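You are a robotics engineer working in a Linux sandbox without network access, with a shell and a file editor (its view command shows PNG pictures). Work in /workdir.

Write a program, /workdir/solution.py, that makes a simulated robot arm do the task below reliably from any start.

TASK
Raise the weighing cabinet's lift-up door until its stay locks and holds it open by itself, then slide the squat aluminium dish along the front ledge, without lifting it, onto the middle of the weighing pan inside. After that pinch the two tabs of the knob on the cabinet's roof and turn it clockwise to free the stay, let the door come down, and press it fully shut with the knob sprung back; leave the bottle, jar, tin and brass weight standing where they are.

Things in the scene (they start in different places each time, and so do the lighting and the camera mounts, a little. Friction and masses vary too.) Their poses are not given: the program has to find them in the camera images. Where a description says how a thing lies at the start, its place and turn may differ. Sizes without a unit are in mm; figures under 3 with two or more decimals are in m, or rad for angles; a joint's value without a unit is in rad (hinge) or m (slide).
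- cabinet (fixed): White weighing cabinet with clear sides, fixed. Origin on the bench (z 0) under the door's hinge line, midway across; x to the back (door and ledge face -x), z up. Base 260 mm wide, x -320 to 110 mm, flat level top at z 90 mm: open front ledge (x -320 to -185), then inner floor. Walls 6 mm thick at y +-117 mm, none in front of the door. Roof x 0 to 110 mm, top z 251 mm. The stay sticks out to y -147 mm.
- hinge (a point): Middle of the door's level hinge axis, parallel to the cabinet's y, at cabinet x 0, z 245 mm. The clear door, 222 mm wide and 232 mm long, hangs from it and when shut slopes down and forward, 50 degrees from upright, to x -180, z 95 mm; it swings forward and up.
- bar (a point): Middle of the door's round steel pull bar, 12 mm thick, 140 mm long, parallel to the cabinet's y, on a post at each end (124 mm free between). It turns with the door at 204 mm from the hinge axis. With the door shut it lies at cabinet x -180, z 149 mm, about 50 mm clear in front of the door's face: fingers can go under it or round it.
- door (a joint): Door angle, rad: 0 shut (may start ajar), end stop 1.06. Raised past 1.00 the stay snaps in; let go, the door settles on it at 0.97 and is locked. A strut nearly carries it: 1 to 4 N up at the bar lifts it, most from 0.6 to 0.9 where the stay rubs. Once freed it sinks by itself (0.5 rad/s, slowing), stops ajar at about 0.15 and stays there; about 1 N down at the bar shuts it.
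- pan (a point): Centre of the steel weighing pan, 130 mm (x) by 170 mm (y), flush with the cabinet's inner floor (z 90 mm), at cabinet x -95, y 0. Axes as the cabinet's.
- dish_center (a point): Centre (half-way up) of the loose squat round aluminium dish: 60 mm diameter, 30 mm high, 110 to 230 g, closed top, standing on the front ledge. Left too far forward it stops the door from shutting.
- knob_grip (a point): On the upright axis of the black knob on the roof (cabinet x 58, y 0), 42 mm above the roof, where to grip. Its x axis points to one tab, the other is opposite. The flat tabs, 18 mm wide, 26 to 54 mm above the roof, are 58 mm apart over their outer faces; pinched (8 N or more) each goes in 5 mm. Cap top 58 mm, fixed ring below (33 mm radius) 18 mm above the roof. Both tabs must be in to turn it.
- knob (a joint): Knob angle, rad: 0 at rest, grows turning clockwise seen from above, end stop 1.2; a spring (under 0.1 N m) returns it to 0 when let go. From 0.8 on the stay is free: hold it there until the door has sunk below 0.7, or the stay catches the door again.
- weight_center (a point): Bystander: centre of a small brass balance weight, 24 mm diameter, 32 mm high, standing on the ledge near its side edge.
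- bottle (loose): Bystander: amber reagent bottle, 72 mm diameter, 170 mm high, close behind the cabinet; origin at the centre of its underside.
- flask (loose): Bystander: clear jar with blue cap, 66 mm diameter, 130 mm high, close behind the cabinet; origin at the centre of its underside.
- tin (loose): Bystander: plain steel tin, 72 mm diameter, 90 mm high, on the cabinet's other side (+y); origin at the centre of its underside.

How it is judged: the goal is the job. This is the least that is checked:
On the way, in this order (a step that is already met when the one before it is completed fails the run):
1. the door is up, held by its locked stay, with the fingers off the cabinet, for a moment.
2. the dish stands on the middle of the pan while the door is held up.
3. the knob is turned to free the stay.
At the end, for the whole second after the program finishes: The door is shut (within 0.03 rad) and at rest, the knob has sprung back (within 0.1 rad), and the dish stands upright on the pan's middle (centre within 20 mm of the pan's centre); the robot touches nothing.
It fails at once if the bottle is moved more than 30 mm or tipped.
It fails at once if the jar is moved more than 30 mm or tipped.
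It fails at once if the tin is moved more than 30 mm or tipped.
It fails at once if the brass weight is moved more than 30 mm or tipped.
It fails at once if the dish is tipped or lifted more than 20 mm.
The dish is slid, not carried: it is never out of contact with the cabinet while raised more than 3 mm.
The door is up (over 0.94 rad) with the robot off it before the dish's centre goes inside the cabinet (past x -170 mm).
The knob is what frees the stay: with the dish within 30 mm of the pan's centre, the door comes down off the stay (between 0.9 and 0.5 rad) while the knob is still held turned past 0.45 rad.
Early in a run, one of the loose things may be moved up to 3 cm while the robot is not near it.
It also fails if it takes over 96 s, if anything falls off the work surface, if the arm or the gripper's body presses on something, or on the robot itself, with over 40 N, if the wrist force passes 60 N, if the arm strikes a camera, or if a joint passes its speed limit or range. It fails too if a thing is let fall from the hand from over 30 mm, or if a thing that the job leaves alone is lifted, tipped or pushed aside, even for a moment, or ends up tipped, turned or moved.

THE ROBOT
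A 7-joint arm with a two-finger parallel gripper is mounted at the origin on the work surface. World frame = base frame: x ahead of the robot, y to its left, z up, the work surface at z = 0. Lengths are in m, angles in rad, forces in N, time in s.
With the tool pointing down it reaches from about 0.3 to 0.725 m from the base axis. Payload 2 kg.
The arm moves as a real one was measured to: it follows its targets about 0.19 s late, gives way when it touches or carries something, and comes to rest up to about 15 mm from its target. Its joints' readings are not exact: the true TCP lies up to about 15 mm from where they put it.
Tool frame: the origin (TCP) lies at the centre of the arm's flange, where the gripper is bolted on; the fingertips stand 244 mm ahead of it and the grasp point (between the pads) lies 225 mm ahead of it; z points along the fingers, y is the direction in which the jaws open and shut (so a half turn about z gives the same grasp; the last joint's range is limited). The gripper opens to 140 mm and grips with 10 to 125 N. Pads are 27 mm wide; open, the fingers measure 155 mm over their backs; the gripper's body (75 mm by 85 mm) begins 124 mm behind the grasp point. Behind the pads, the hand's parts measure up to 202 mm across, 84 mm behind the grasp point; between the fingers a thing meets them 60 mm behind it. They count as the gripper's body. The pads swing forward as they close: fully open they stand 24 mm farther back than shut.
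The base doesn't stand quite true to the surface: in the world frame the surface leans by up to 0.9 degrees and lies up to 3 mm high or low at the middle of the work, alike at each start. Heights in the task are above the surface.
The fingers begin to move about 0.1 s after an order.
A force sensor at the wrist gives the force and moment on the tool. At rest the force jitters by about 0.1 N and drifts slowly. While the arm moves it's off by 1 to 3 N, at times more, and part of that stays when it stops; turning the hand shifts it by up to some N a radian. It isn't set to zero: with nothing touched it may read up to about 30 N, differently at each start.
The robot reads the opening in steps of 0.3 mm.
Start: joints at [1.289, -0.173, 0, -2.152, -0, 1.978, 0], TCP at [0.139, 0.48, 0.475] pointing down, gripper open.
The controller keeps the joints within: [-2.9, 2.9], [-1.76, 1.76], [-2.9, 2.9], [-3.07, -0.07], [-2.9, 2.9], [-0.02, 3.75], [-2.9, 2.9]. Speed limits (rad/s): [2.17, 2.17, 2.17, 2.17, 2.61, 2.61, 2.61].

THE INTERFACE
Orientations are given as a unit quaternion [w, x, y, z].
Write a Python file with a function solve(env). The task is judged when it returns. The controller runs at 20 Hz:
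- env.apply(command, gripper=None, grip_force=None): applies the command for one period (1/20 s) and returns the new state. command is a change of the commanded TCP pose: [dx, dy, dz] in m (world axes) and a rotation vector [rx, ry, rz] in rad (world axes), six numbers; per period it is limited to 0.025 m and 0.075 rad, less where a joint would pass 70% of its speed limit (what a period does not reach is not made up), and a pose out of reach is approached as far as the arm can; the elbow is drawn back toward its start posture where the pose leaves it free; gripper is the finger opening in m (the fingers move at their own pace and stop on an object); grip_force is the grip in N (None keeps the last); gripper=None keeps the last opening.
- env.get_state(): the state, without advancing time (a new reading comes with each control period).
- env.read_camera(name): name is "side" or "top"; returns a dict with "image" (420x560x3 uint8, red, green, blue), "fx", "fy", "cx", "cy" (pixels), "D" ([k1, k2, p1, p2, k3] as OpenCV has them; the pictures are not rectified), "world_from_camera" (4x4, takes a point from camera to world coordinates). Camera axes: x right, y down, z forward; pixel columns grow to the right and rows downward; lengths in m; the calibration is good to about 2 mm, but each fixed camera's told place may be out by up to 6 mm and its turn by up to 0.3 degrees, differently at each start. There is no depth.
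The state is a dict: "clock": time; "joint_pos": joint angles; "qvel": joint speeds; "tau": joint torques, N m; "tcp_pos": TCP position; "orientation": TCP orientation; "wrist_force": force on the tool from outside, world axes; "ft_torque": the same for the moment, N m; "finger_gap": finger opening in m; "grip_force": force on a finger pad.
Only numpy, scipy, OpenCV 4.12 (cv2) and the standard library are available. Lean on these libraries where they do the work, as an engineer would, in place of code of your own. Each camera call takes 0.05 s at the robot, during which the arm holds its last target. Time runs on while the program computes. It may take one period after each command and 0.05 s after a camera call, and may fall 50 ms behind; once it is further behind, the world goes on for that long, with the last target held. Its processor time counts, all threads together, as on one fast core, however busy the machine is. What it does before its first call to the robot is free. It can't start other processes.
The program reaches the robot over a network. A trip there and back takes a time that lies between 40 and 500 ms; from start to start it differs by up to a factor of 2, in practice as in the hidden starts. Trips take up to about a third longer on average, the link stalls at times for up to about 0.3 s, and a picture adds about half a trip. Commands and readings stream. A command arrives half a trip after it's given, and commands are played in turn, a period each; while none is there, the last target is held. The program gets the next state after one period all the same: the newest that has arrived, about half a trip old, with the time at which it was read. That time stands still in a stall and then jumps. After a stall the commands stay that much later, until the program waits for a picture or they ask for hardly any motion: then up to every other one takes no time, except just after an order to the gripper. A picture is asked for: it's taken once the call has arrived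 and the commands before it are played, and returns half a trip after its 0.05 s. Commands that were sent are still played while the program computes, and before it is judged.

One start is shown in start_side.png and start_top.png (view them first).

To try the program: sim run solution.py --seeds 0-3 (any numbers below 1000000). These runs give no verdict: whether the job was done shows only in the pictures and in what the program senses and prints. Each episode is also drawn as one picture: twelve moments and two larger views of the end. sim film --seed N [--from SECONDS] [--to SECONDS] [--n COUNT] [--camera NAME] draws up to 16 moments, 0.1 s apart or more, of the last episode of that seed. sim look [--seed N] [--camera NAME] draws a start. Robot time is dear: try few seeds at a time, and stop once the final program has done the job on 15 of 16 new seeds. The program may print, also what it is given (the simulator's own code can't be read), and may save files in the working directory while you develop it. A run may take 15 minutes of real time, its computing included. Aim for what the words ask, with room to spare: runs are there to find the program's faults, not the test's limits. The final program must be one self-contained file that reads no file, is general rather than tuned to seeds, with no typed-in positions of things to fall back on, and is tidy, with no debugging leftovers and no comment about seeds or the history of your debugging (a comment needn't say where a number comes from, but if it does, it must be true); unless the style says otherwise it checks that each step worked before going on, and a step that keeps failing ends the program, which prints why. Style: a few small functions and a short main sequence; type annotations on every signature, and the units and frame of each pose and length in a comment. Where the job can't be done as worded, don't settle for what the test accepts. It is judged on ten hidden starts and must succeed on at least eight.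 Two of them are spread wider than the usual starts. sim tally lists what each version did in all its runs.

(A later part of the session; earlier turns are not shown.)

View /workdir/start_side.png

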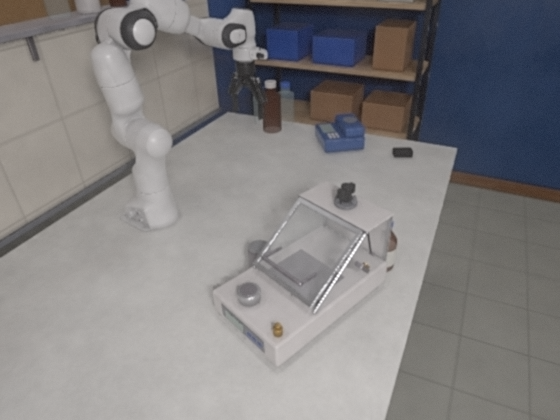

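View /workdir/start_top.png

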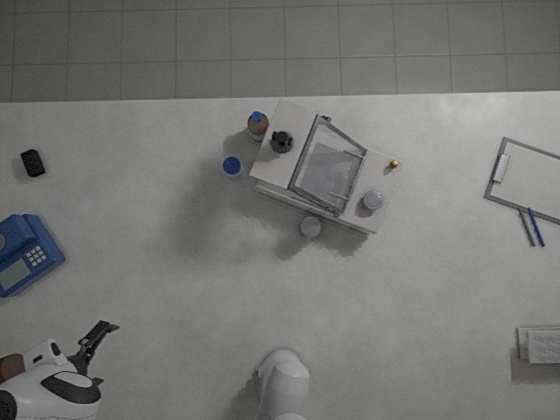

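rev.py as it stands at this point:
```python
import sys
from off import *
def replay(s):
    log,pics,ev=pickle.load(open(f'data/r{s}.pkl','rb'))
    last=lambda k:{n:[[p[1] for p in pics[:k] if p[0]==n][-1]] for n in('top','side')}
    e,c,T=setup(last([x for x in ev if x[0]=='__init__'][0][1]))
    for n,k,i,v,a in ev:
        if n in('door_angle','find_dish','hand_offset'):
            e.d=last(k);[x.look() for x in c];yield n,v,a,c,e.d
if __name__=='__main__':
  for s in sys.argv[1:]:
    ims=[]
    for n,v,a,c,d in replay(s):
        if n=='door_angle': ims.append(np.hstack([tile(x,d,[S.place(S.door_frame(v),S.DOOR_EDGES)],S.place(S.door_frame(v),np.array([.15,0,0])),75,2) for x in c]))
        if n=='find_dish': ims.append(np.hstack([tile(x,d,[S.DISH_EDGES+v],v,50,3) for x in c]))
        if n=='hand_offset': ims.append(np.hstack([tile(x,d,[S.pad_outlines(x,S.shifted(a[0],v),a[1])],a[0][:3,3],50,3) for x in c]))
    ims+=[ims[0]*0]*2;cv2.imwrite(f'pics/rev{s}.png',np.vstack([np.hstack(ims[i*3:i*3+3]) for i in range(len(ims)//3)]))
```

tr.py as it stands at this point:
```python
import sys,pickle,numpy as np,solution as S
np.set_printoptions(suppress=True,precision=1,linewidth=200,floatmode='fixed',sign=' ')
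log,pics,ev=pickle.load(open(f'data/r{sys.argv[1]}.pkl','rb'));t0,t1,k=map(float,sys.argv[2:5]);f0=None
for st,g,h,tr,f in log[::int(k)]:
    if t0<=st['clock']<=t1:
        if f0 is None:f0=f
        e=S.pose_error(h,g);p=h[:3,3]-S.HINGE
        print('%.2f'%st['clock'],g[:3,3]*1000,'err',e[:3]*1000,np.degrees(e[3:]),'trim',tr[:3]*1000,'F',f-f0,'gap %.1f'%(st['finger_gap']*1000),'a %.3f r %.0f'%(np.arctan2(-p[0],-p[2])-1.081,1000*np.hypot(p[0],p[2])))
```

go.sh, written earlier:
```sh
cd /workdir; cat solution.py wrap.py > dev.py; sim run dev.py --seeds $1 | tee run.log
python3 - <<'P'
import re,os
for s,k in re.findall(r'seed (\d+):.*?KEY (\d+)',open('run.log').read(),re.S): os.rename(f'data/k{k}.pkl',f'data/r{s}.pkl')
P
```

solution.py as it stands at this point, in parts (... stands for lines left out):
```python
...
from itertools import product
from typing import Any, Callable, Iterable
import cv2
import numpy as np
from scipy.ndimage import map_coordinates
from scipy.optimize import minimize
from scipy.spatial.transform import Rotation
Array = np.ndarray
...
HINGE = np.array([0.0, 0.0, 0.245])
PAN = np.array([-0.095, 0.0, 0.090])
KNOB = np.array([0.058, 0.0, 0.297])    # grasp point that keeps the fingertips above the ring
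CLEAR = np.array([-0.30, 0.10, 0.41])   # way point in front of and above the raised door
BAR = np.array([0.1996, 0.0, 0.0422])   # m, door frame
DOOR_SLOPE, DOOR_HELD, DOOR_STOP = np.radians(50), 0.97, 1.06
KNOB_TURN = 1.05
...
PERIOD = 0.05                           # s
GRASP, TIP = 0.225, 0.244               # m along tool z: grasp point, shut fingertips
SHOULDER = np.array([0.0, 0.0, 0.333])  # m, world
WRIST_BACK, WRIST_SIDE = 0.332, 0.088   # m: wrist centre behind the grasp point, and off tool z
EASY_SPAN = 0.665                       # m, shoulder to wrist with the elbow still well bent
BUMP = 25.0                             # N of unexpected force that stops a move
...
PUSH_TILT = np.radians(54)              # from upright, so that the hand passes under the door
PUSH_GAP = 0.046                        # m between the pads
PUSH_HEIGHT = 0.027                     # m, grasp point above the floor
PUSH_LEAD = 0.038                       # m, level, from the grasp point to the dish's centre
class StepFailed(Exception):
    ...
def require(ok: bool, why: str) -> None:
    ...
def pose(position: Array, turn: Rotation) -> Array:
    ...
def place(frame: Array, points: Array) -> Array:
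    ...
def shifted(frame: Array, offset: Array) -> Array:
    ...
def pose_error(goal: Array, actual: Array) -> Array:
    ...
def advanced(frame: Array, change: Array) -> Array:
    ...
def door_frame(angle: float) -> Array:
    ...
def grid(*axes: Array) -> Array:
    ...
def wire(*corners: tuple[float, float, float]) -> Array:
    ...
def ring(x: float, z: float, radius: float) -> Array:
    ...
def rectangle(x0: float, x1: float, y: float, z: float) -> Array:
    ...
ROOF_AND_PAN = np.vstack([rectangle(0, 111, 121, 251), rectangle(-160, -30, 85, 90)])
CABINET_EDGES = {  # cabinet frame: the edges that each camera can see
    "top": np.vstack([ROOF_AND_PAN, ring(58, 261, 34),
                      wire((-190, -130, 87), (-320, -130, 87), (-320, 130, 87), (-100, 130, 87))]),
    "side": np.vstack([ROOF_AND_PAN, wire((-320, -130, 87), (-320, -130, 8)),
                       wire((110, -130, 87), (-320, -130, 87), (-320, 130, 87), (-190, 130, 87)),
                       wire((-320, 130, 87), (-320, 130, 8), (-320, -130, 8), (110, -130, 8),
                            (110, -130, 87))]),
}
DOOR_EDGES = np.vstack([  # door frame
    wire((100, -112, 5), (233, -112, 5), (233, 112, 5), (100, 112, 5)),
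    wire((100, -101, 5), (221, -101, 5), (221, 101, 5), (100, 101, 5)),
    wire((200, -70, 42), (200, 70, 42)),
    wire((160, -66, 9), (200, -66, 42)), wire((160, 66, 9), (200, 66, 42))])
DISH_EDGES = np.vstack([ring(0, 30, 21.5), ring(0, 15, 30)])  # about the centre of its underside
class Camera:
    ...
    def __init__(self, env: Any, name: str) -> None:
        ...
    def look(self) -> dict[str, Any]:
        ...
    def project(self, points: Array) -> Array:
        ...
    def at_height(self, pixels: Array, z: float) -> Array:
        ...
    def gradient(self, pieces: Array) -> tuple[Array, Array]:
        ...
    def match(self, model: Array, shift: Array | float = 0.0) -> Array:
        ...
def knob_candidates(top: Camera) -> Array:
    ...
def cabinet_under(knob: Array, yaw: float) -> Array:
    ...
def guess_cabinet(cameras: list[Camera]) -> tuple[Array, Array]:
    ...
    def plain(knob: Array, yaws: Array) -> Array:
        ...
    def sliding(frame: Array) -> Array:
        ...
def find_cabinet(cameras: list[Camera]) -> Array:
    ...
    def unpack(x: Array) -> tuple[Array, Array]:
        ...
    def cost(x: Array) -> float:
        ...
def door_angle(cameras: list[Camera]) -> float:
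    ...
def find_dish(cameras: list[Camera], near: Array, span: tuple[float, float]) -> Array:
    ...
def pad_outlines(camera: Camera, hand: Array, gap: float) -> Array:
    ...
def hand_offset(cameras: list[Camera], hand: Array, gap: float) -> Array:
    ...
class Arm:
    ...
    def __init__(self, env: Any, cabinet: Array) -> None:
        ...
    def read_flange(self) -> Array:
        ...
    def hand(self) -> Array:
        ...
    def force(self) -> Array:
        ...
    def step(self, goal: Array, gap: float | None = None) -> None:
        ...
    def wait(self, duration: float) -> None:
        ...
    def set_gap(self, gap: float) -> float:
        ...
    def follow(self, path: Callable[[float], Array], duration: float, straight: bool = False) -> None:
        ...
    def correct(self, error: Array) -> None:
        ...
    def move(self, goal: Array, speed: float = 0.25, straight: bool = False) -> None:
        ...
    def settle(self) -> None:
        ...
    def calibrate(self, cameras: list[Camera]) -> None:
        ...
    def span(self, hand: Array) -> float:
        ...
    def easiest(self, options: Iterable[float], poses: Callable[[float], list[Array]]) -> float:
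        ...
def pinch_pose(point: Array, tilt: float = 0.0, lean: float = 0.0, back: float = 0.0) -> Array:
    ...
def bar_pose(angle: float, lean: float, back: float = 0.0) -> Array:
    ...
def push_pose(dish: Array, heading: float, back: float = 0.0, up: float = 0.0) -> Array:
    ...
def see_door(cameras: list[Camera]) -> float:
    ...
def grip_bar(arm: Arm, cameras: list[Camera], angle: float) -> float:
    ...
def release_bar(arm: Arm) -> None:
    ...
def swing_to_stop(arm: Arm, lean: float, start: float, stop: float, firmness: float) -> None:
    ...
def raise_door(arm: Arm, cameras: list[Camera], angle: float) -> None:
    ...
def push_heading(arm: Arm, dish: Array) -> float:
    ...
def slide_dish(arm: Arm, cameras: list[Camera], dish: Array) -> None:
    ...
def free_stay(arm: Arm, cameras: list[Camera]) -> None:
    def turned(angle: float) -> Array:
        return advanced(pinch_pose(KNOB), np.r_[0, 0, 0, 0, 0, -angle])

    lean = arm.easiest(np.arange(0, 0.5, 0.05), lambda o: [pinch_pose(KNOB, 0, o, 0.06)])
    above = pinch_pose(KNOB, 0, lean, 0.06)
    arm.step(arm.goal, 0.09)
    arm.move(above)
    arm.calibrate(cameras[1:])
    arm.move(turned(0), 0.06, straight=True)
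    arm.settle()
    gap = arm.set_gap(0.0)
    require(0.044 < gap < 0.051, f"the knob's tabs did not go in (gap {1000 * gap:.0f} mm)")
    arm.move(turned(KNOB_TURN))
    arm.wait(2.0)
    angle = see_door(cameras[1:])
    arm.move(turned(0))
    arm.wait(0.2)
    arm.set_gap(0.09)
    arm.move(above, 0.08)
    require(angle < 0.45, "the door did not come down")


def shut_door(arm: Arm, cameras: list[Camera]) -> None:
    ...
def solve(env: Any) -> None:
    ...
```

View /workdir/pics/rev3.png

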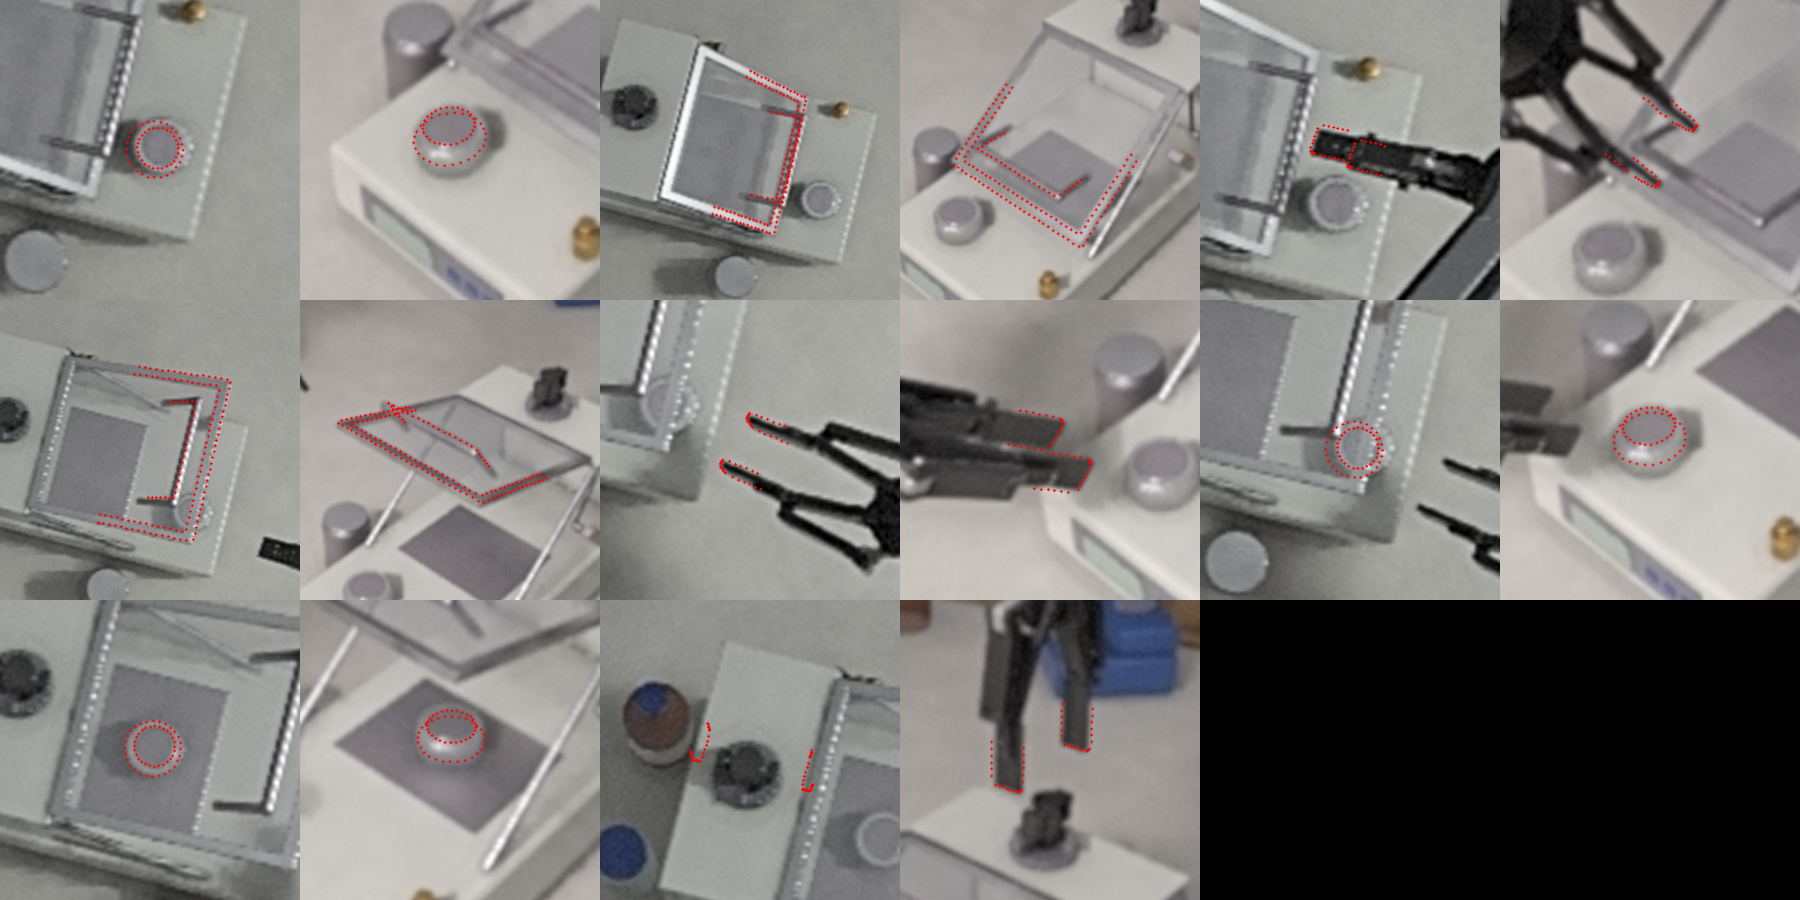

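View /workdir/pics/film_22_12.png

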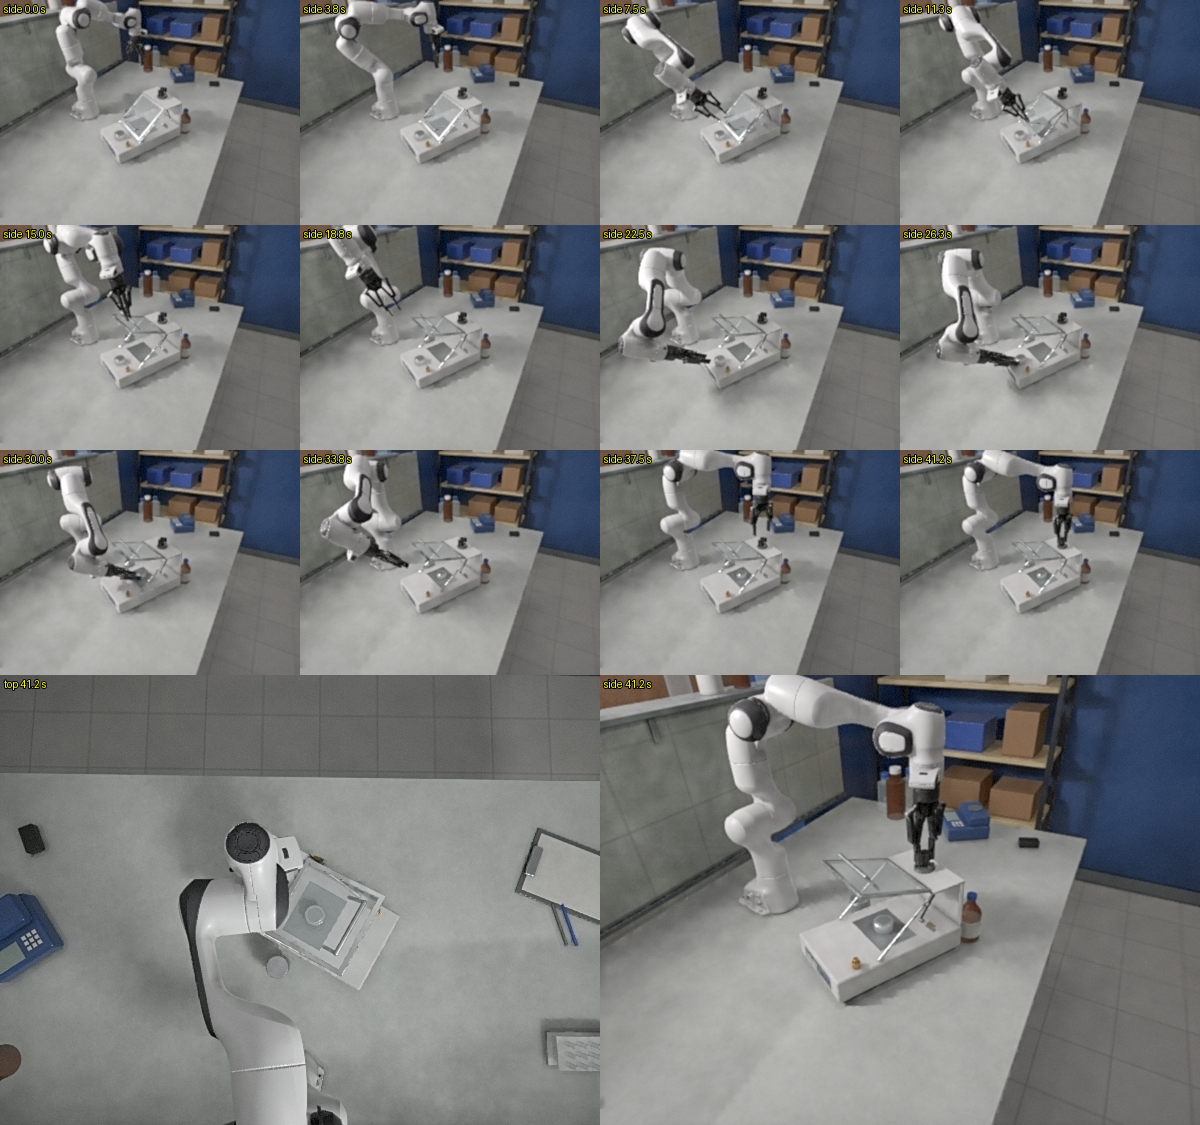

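```bash
cd /workdir; sed -i 's/0.044 < gap < 0.051/0.040 < gap < 0.051/; s/, 5)/, 10)/g' solution.py; grep -n ', 10)' solution.py; bash go.sh 1,6,11; python3 rev.py 1 6 11; python3 tr.py 11 38 70 5
```

View /workdir/pics/rev6.png

```text
128:    wire((100, -112, 10), (233, -112, 10), (233, 112, 10), (100, 112, 10)),
129:    wire((100, -101, 10), (221, -101, 10), (221, 101, 10), (100, 101, 10)),
seed 1: ran (58.47 s, 1.87 s of it while the program computed)
  peaks (forces smoothed over 0.04 s; joint_speed as a share of its limit): {'wrist_N': 10.84, 'joint_speed': 0.64}
  printed:
    cab [0.5573 0.032  0.0006] [-0.0025 -0.0077  1.    ] yaw 1.57
    2.0 find_dish [-0.259  0.005  0.09 ]
    2.0 door_angle 0.12
    6.4 hand_offset [0.0105 0.0045 0.0022]
    14.7 swing_to_stop 
    17.8 door_angle 0.99
    17.8 raise_door 
    21.4 hand_offset [-0.0045 -0.0023 -0.003 ]
    21.4 find_dish [-0.261  0.005  0.09 ]
    31.4 find_dish [-0.093  0.     0.09 ]
    31.4 slide_dish 
    36.2 hand_offset [-0.0015  0.0045  0.0015]
    42.9 door_angle 0.13
    46.0 free_stay 
    47.2 door_angle 0.13
    48.6 hand_offset [0.003  0.0015 0.0067]
    54.5 swing_to_stop 
    57.0 door_angle 0.04
    final 0.039999999999999994
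    57.0 shut_door 
    gaps [10.1, 43.9, 44.2, 90.1, 10.4, 43.9] opts [0.15, -0.27, 0.0, 0.15]
    q [-1.1  -0.83 -0.92 -2.42 -0.12  1.32 -0.86] [ 1.29  0.83  0.61 -1.21  0.77  1.98  1.19]
    KEY 86786
seed 6: ran (58.58 s, 1.97 s of it while the program computed)
  peaks (forces smoothed over 0.04 s; joint_speed as a share of its limit): {'wrist_N': 11.32, 'joint_speed': 0.58}
  printed:
    cab [ 0.6285 -0.0163  0.0009] [-0.0037  0.0016  1.    ] yaw 1.19
    1.9 find_dish [-0.242  0.023  0.09 ]
    1.9 door_angle 0.05
    6.4 hand_offset [0.006  0.0067 0.003 ]
    15.6 swing_to_stop 
    18.7 door_angle 0.98
    18.7 raise_door 
    22.2 hand_offset [-0.0015 -0.0015 -0.003 ]
    22.2 find_dish [-0.241  0.022  0.09 ]
    32.5 find_dish [-0.095  0.002  0.09 ]
    32.5 slide_dish 
    37.1 hand_offset [-0.0038  0.0037 -0.0015]
    42.9 door_angle 0.12
    46.2 free_stay 
    47.4 door_angle 0.13
    48.7 hand_offset [0.0015 0.0045 0.0112]
    54.7 swing_to_stop 
    57.2 door_angle -0.02
    final -0.02
    57.2 shut_door 
    gaps [10.4, 43.9, 43.9, 90.1, 10.4, 43.9] opts [0.15, -0.08, 0.0, 0.15]
    q [-1.14 -0.72 -0.88 -2.39 -0.15  1.56 -0.67] [ 1.29  0.58  0.52 -1.23  0.86  2.17  1.5 ]
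    KEY 53233
seed 11: ran (58.16 s, 1.93 s of it while the program computed)
  peaks (forces smoothed over 0.04 s; joint_speed as a share of its limit): {'wrist_N': 12.23, 'joint_speed': 0.62}
  printed:
    cab [ 0.651   0.1373 -0.0027] [ 0.0066 -0.0052  1.    ] yaw 0.99
    1.9 find_dish [-0.263  0.047  0.09 ]
    1.9 door_angle 0.05
    6.6 hand_offset [-0.0083  0.012  -0.    ]
    16.2 swing_to_stop 
    19.2 door_angle 1.0
    19.2 raise_door 
    22.6 hand_offset [ 0.006  -0.0045 -0.    ]
    22.6 find_dish [-0.253  0.035  0.09 ]
    32.6 find_dish [-0.088 -0.001  0.09 ]
    32.6 slide_dish 
    37.3 hand_offset [-0.0083  0.0045 -0.006 ]
    44.3 door_angle 0.15
    47.4 free_stay 
    48.5 door_angle 0.16
    49.8 hand_offset [ 0.0037 -0.0023  0.0052]
    54.3 swing_to_stop 
    56.8 door_angle 0.0
    final 0.0
    56.8 shut_door 
    gaps [10.4, 43.9, 43.6, 90.1, 10.1, 43.9] opts [0.15, -0.14, 0.25, 0.15]
    q [-0.6  -0.73 -0.78 -2.6  -0.33  1.48 -0.39] [ 1.29  0.7   0.44 -0.8   1.52  2.58  1.85]
    KEY 92782
seed 1 drawn, picture: /workdir/pics/film_25_1.png
seed 6 drawn, picture: /workdir/pics/film_25_6.png
seed 11 drawn, picture: /workdir/pics/film_25_11.png
3 run
38.16 [  57.7    0.6  298.6] err [-11.6   5.2  14.2] [-4.8  1.2 -2.3] trim [ 6.1  2.3  1.2] F [ 0.0  0.0  0.0] gap 90.1 a -3.625 r 82
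38.41 [  58.0    0.0  297.0] err [-5.5 -0.3  0.9] [-1.4  1.2 -2.3] trim [ 6.9  2.4  1.3] F [ 1.1 -2.2  0.5] gap 90.1 a -3.441 r 75
38.66 [  58.0    0.0  297.0] err [ 3.0 -2.2 -2.8] [-0.7  0.8 -2.2] trim [ 6.4  2.8  1.8] F [ 0.9 -1.8  0.6] gap 90.1 a -3.331 r 78
38.91 [  58.0    0.0  297.0] err [ 5.7 -1.3 -0.2] [-0.7  0.4 -1.8] trim [ 4.2  3.5  2.3] F [ 0.5 -1.1  1.2] gap 90.1 a -3.335 r 82
39.16 [  58.0    0.0  297.0] err [ 4.9 -2.0 -0.5] [-0.3  0.1 -1.0] trim [ 1.8  4.2  2.5] F [ 0.2 -1.8  1.4] gap 90.1 a -3.337 r 81
39.41 [  58.0    0.0  297.0] err [ 4.0 -2.7 -1.0] [ 0.0 -0.1 -0.4] trim [-0.1  5.3  2.8] F [ 0.7 -1.0  1.2] gap 90.1 a -3.340 r 80
39.66 [  58.0    0.0  297.0] err [ 3.5 -2.1 -0.3] [ 0.1 -0.1 -0.0] trim [-1.8  6.4  3.2] F [ 0.4 -0.8  1.3] gap 90.1 a -3.351 r 80
39.91 [  58.0    0.0  297.0] err [ 1.5 -0.3  0.5] [ 0.2  0.1  0.1] trim [-2.8  6.9  3.1] F [ 0.7 -1.0  0.4] gap 90.1 a -3.375 r 79
40.16 [  58.0    0.0  297.0] err [-1.4  1.8  0.9] [ 0.4  0.4  0.1] trim [-2.8  6.9  3.1] F [ 0.9 -1.3  0.6] gap 69.8 a -3.404 r 77
40.41 [  58.0    0.0  297.0] err [-7.7  1.4  3.7] [ 0.5  0.8 -0.3] trim [-2.8  6.9  3.1] F [-0.4 -2.2  2.9] gap 43.6 a -3.488 r 75
40.66 [  58.0    0.0  297.0] err [-7.6  1.5  3.7] [ 0.4  0.9 -0.3] trim [-2.8  6.9  3.1] F [-0.7 -1.8  2.3] gap 43.6 a -3.487 r 75
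40.91 [  58.0    0.0  297.0] err [-7.6  1.5  3.7] [ 0.4  0.9  4.1] trim [-2.8  6.9  3.1] F [-0.6 -2.0  2.4] gap 43.6 a -3.487 r 75
41.16 [  58.0    0.0  297.0] err [-7.5  1.4  3.7] [  0.5   0.7  13.3] trim [-2.8  6.9  3.1] F [-0.0 -1.8  2.1] gap 43.6 a -3.486 r 75
41.41 [  58.0    0.0  297.0] err [-6.7  1.4  3.7] [  0.5   0.6  18.5] trim [-2.8  6.9  3.1] F [ 0.1 -1.6  2.1] gap 43.6 a -3.478 r 76
41.66 [  58.0    0.0  297.0] err [-5.5  1.0  3.8] [  0.4   0.4  19.4] trim [-2.8  6.9  3.1] F [ 0.0 -3.3  1.7] gap 43.6 a -3.467 r 77
41.91 [  58.0    0.0  297.0] err [-4.4  0.3  3.8] [  0.3   0.3  16.1] trim [-2.8  6.9  3.1] F [-0.4 -1.2  0.3] gap 43.6 a -3.457 r 77
42.16 [  58.0    0.0  297.0] err [-3.6 -0.5  3.8] [ 0.1  0.2  8.9] trim [-2.8  6.9  3.1] F [ 1.1 -2.0  0.1] gap 43.6 a -3.450 r 78
42.41 [  58.0    0.0  297.0] err [-3.3 -0.9  3.8] [-0.0  0.2  3.0] trim [-2.8  6.9  3.1] F [ 0.5 -2.8  0.6] gap 43.6 a -3.448 r 78
42.66 [  58.0    0.0  297.0] err [-3.3 -0.9  3.8] [-0.0  0.2  2.0] trim [-2.8  6.9  3.1] F [ 0.5 -3.0  0.6] gap 43.6 a -3.447 r 78
42.91 [  58.0    0.0  297.0] err [-3.3 -0.9  3.8] [-0.0  0.2  1.8] trim [-2.8  6.9  3.1] F [ 0.4 -2.8  1.0] gap 43.6 a -3.447 r 78
43.16 [  58.0    0.0  297.0] err [-3.3 -0.9  3.8] [-0.0  0.2  1.8] trim [-2.8  6.9  3.1] F [ 0.5 -3.0  0.8] gap 43.6 a -3.447 r 78
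43.41 [  58.0    0.0  297.0] err [-3.2 -0.9  3.8] [-0.0  0.2  1.8] trim [-2.8  6.9  3.1] F [ 0.6 -2.7  0.9] gap 43.6 a -3.447 r 78
43.66 [  58.0    0.0  297.0] err [-3.2 -0.9  3.8] [-0.0  0.2  1.7] trim [-2.8  6.9  3.1] F [ 0.2 -3.1  0.6] gap 43.6 a -3.447 r 78
43.91 [  58.0    0.0  297.0] err [-3.2 -0.9  3.8] [ 0.0  0.1  1.7] trim [-2.8  6.9  3.1] F [ 0.1 -3.1  0.7] gap 43.6 a -3.446 r 78
44.34 [  58.0    0.0  297.0] err [-3.2 -0.9  3.8] [ 0.1  0.1  1.7] trim [-2.8  6.9  3.1] F [ 0.1 -3.0  1.2] gap 43.6 a -3.446 r 78
44.59 [  58.0    0.0  297.0] err [-3.2 -0.9  3.8] [ 0.2 -0.0 -2.8] trim [-2.8  6.9  3.1] F [-0.5 -3.5  1.4] gap 43.6 a -3.446 r 78
44.84 [  58.0    0.0  297.0] err [-3.2 -0.7  3.8] [  0.2  -0.0 -10.1] trim [-2.8  6.9  3.1] F [-1.8 -1.9  2.3] gap 43.6 a -3.446 r 78
45.09 [  58.0    0.0  297.0] err [-3.7 -0.0  3.8] [  0.3   0.0 -13.8] trim [-2.8  6.9  3.1] F [-3.2 -1.3  2.3] gap 43.6 a -3.451 r 78
45.34 [  58.0    0.0  297.0] err [-4.8  0.7  3.8] [  0.4   0.1 -14.2] trim [-2.8  6.9  3.1] F [-3.4 -0.6  3.9] gap 43.6 a -3.461 r 77
45.59 [  58.0    0.0  297.0] err [-6.0  1.2  3.8] [  0.4   0.3 -11.3] trim [-2.8  6.9  3.1] F [-4.1 -1.7  3.7] gap 43.6 a -3.472 r 76
45.84 [  58.0    0.0  297.0] err [-7.0  1.3  3.8] [ 0.4  0.5 -5.1] trim [-2.8  6.9  3.1] F [-4.6 -0.4  2.9] gap 43.6 a -3.482 r 76
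46.09 [  58.0    0.0  297.0] err [-7.4  1.4  3.8] [ 0.5  0.5 -0.9] trim [-2.8  6.9  3.1] F [-4.1 -1.0  3.0] gap 43.6 a -3.486 r 75
46.34 [  58.0    0.0  297.0] err [-6.8  2.6  1.4] [ 0.6  0.6 -0.3] trim [-2.8  6.9  3.1] F [ 0.0 -1.7  1.2] gap 89.1 a -3.458 r 74
46.59 [  58.0    0.0  297.0] err [-5.1  4.5  1.4] [ 0.7  0.6 -0.1] trim [-2.8  6.9  3.1] F [ 0.4 -1.6  1.1] gap 90.1 a -3.442 r 75
46.84 [  58.0    0.7  299.8] err [-5.0  3.9 -1.4] [ 1.4  0.6  0.0] trim [-2.8  6.9  3.1] F [ 0.5 -1.5  0.9] gap 90.1 a -3.441 r 75
47.09 [  58.0    6.7  323.2] err [ -0.7  -2.0 -22.0] [ 6.4  0.1  0.3] trim [-2.8  6.9  3.1] F [-0.4 -1.7 -0.1] gap 90.1 a -3.427 r 80
47.34 [  58.0   13.3  349.1] err [  8.9  -6.0 -25.1] [ 7.6 -0.6  1.4] trim [-2.8  6.9  3.1] F [ 0.6 -1.6  0.4] gap 90.1 a -3.520 r 104
47.59 [  49.5   15.5  354.5] err [18.2  4.7 -0.0] [ 3.1  0.3  1.6] trim [-2.8  6.9  3.1] F [ 2.1  0.8  1.9] gap 90.1 a -3.668 r 129
47.84 [-22.5  21.0 349.0] err [78.7 -2.3 10.7] [-0.2  5.7  1.2] trim [-2.8  6.9  3.1] F [ 2.3 -0.6  0.5] gap 90.1 a -3.767 r 128
48.09 [-109.1   27.6  342.4] err [116.8 -30.4  29.2] [-2.7  7.6  0.1] trim [-2.8  6.9  3.1] F [ 1.8 -0.5 -2.8] gap 90.1 a -4.162 r 127
48.58 [-140.0   30.0  340.0] err [ 5.1 -7.6  9.0] [ 0.6  3.0 -0.1] trim [-2.8  6.9  3.1] F [-0.7  0.9 -2.5] gap 90.1 a 1.147 r 170
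48.83 [-180.7   22.2  299.6] err [ 49.0   7.6  38.5] [-0.2  8.6 -0.1] trim [-2.8  6.9  3.1] F [ 1.7 -1.1  2.7] gap 44.9 a 1.105 r 161
49.08 [-232.0   12.4  248.6] err [ 67.3   3.2  51.2] [-0.5  9.9  0.2] trim [-2.8  6.9  3.1] F [ 1.1 -0.2  0.1] gap 43.9 a 0.811 r 174
49.33 [-234.2   12.0  246.5] err [ 3.8 -4.5 -2.9] [ 1.5  4.2  0.2] trim [-2.8  6.9  3.1] F [-4.1 -0.6 -0.7] gap 43.9 a 0.483 r 230
49.92 [-230.3    9.7  251.3] err [12.1  4.1 -0.3] [ 1.3  2.6  1.1] trim [-4.5  6.0  2.3] F [-0.5 -0.8  0.6] gap 43.9 a 0.517 r 218
50.17 [-224.6    8.2  240.3] err [  6.1   5.2  10.7] [ 1.3  2.4  1.0] trim [-8.8  4.0  0.4] F [-0.5 -1.2  0.7] gap 43.9 a 0.517 r 219
50.42 [-214.1    5.5  219.9] err [-2.8  7.5 23.3] [ 1.0  1.7  1.0] trim [-12.6   1.9  -1.3] F [-0.7 -1.1  1.1] gap 43.9 a 0.481 r 217
50.67 [-202.7    2.5  197.8] err [-8.2  7.2 23.4] [ 1.0  1.6  1.0] trim [-14.9  -0.2  -2.2] F [-1.0 -0.7  1.2] gap 43.9 a 0.377 r 212
50.92 [-194.6    0.4  182.1] err [-9.1  4.8 14.5] [ 1.1  1.7  1.0] trim [-15.1  -1.6  -2.1] F [-1.5 -1.0  0.8] gap 43.9 a 0.256 r 209
51.17 [-193.0    0.0  178.9] err [-4.3  4.1 -0.6] [ 1.3  1.9  1.0] trim [-14.8  -2.1  -1.9] F [-0.3 -0.8 -0.3] gap 43.9 a 0.164 r 208
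51.42 [-193.0    0.0  178.9] err [-0.3  3.9 -4.3] [ 1.3  1.9  1.1] trim [-14.7  -2.5  -1.5] F [-0.1 -1.1  0.6] gap 43.9 a 0.141 r 206
51.67 [-193.0    0.0  178.9] err [-0.1  2.4 -2.8] [ 1.1  1.7  1.0] trim [-14.7  -3.8   0.1] F [-0.4  0.0  0.7] gap 43.9 a 0.147 r 205
51.92 [-193.0    0.0  178.9] err [ 0.8 -0.8 -0.4] [ 0.7  0.9  0.6] trim [-14.7  -4.1   0.4] F [-0.4 -0.6 -0.0] gap 43.9 a 0.157 r 203
52.17 [-193.0    0.0  178.9] err [-3.3 -1.9 -3.2] [ 0.6  0.6  0.1] trim [-14.7  -4.1   0.4] F [-0.4 -1.6 -0.9] gap 10.1 a 0.151 r 208
52.42 [-193.0    0.0  178.9] err [-3.2 -1.9 -3.2] [ 0.5  0.8  0.2] trim [-14.7  -4.1   0.4] F [-1.9 -1.5 -0.7] gap 10.1 a 0.151 r 208
52.67 [-191.8    0.0  175.5] err [-4.4 -2.0  0.3] [ 0.5  1.3  0.2] trim [-14.7  -4.1   0.4] F [-2.4  0.0 -0.5] gap 10.1 a 0.150 r 208
52.92 [-188.7    0.0  167.4] err [-6.4 -1.9  5.4] [ 0.6  1.7  0.2] trim [-14.7  -4.1   0.4] F [-2.8 -0.8 -0.4] gap 10.1 a 0.135 r 208
53.17 [-184.7    0.0  158.3] err [-7.5 -1.9  7.2] [ 0.6  1.8  0.2] trim [-14.7  -4.1   0.4] F [-3.7 -0.0 -0.5] gap 10.1 a 0.098 r 208
53.42 [-181.2    0.0  151.2] err [-7.1 -1.9  5.8] [ 0.6  1.4  0.2] trim [-14.7  -4.1   0.4] F [-3.9  0.5  1.0] gap 10.1 a 0.053 r 208
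53.67 [-179.6    0.0  148.1] err [-5.5 -1.8  2.6] [ 0.6  0.7  0.2] trim [-14.7  -4.1   0.4] F [-3.6 -0.2  1.1] gap 10.1 a 0.019 r 208
53.92 [-177.7    0.0  144.7] err [-6.9 -1.9  5.1] [ 0.4  0.3  0.2] trim [-14.7  -4.1   0.4] F [-7.4  3.8  5.1] gap 10.1 a 0.014 r 208
54.17 [-179.2    0.0  147.5] err [-5.4 -1.8  2.2] [ 0.4  0.1  0.2] trim [-14.7  -4.1   0.4] F [-7.5  4.3  6.0] gap 10.1 a 0.013 r 208
54.42 [-180.0    0.0  149.0] err [-4.6 -1.9  0.7] [ 0.3  0.1  0.2] trim [-14.7  -4.1   0.4] F [-6.8  4.5  5.8] gap 10.1 a 0.014 r 208
54.67 [-180.0    0.0  149.0] err [-1.5 -0.0  0.2] [ 0.3  0.2  0.6] trim [-14.7  -4.1   0.4] F [-0.3 -1.6  0.8] gap 43.9 a 0.004 r 205
54.92 [-180.0    0.0  149.0] err [ 1.5  1.5  0.2] [ 0.2  0.3  0.9] trim [-14.7  -4.1   0.4] F [-0.4 -1.2  0.3] gap 43.9 a -0.003 r 203
55.17 [-183.6    0.9  154.0] err [ 4.1 -0.1 -4.8] [ 0.2  0.3  0.8] trim [-14.7  -4.1   0.4] F [-0.6 -0.9  0.2] gap 43.9 a -0.000 r 203
55.42 [-199.0    4.9  175.6] err [ 16.3  -6.9 -25.0] [ 0.0  0.3  0.4] trim [-14.7  -4.1   0.4] F [-0.3 -0.5 -1.0] gap 43.9 a 0.013 r 206
55.67 [-212.8    8.5  195.0] err [ 16.9 -18.4 -27.0] [-1.1  0.6  0.1] trim [-14.7  -4.1   0.4] F [ 0.4 -1.4  0.3] gap 43.9 a 0.115 r 211
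55.92 [-225.3   19.8  214.6] err [ 18.1 -30.0 -22.3] [-1.6  0.2  0.0] trim [-14.7  -4.1   0.4] F [-0.8 -1.2  0.4] gap 43.9 a 0.241 r 214
56.17 [-259.3   53.8  269.0] err [ 38.7 -51.0 -58.7] [-0.8  0.7  0.6] trim [-14.7  -4.1   0.4] F [ 1.1 -2.6 -0.7] gap 43.9 a 0.334 r 223
56.42 [-264.5   59.0  277.3] err [ 13.1 -30.5 -10.5] [-0.8 -0.0  0.6] trim [-14.7  -4.1   0.4] F [-2.1 -1.2  1.8] gap 43.9 a 0.576 r 252
```

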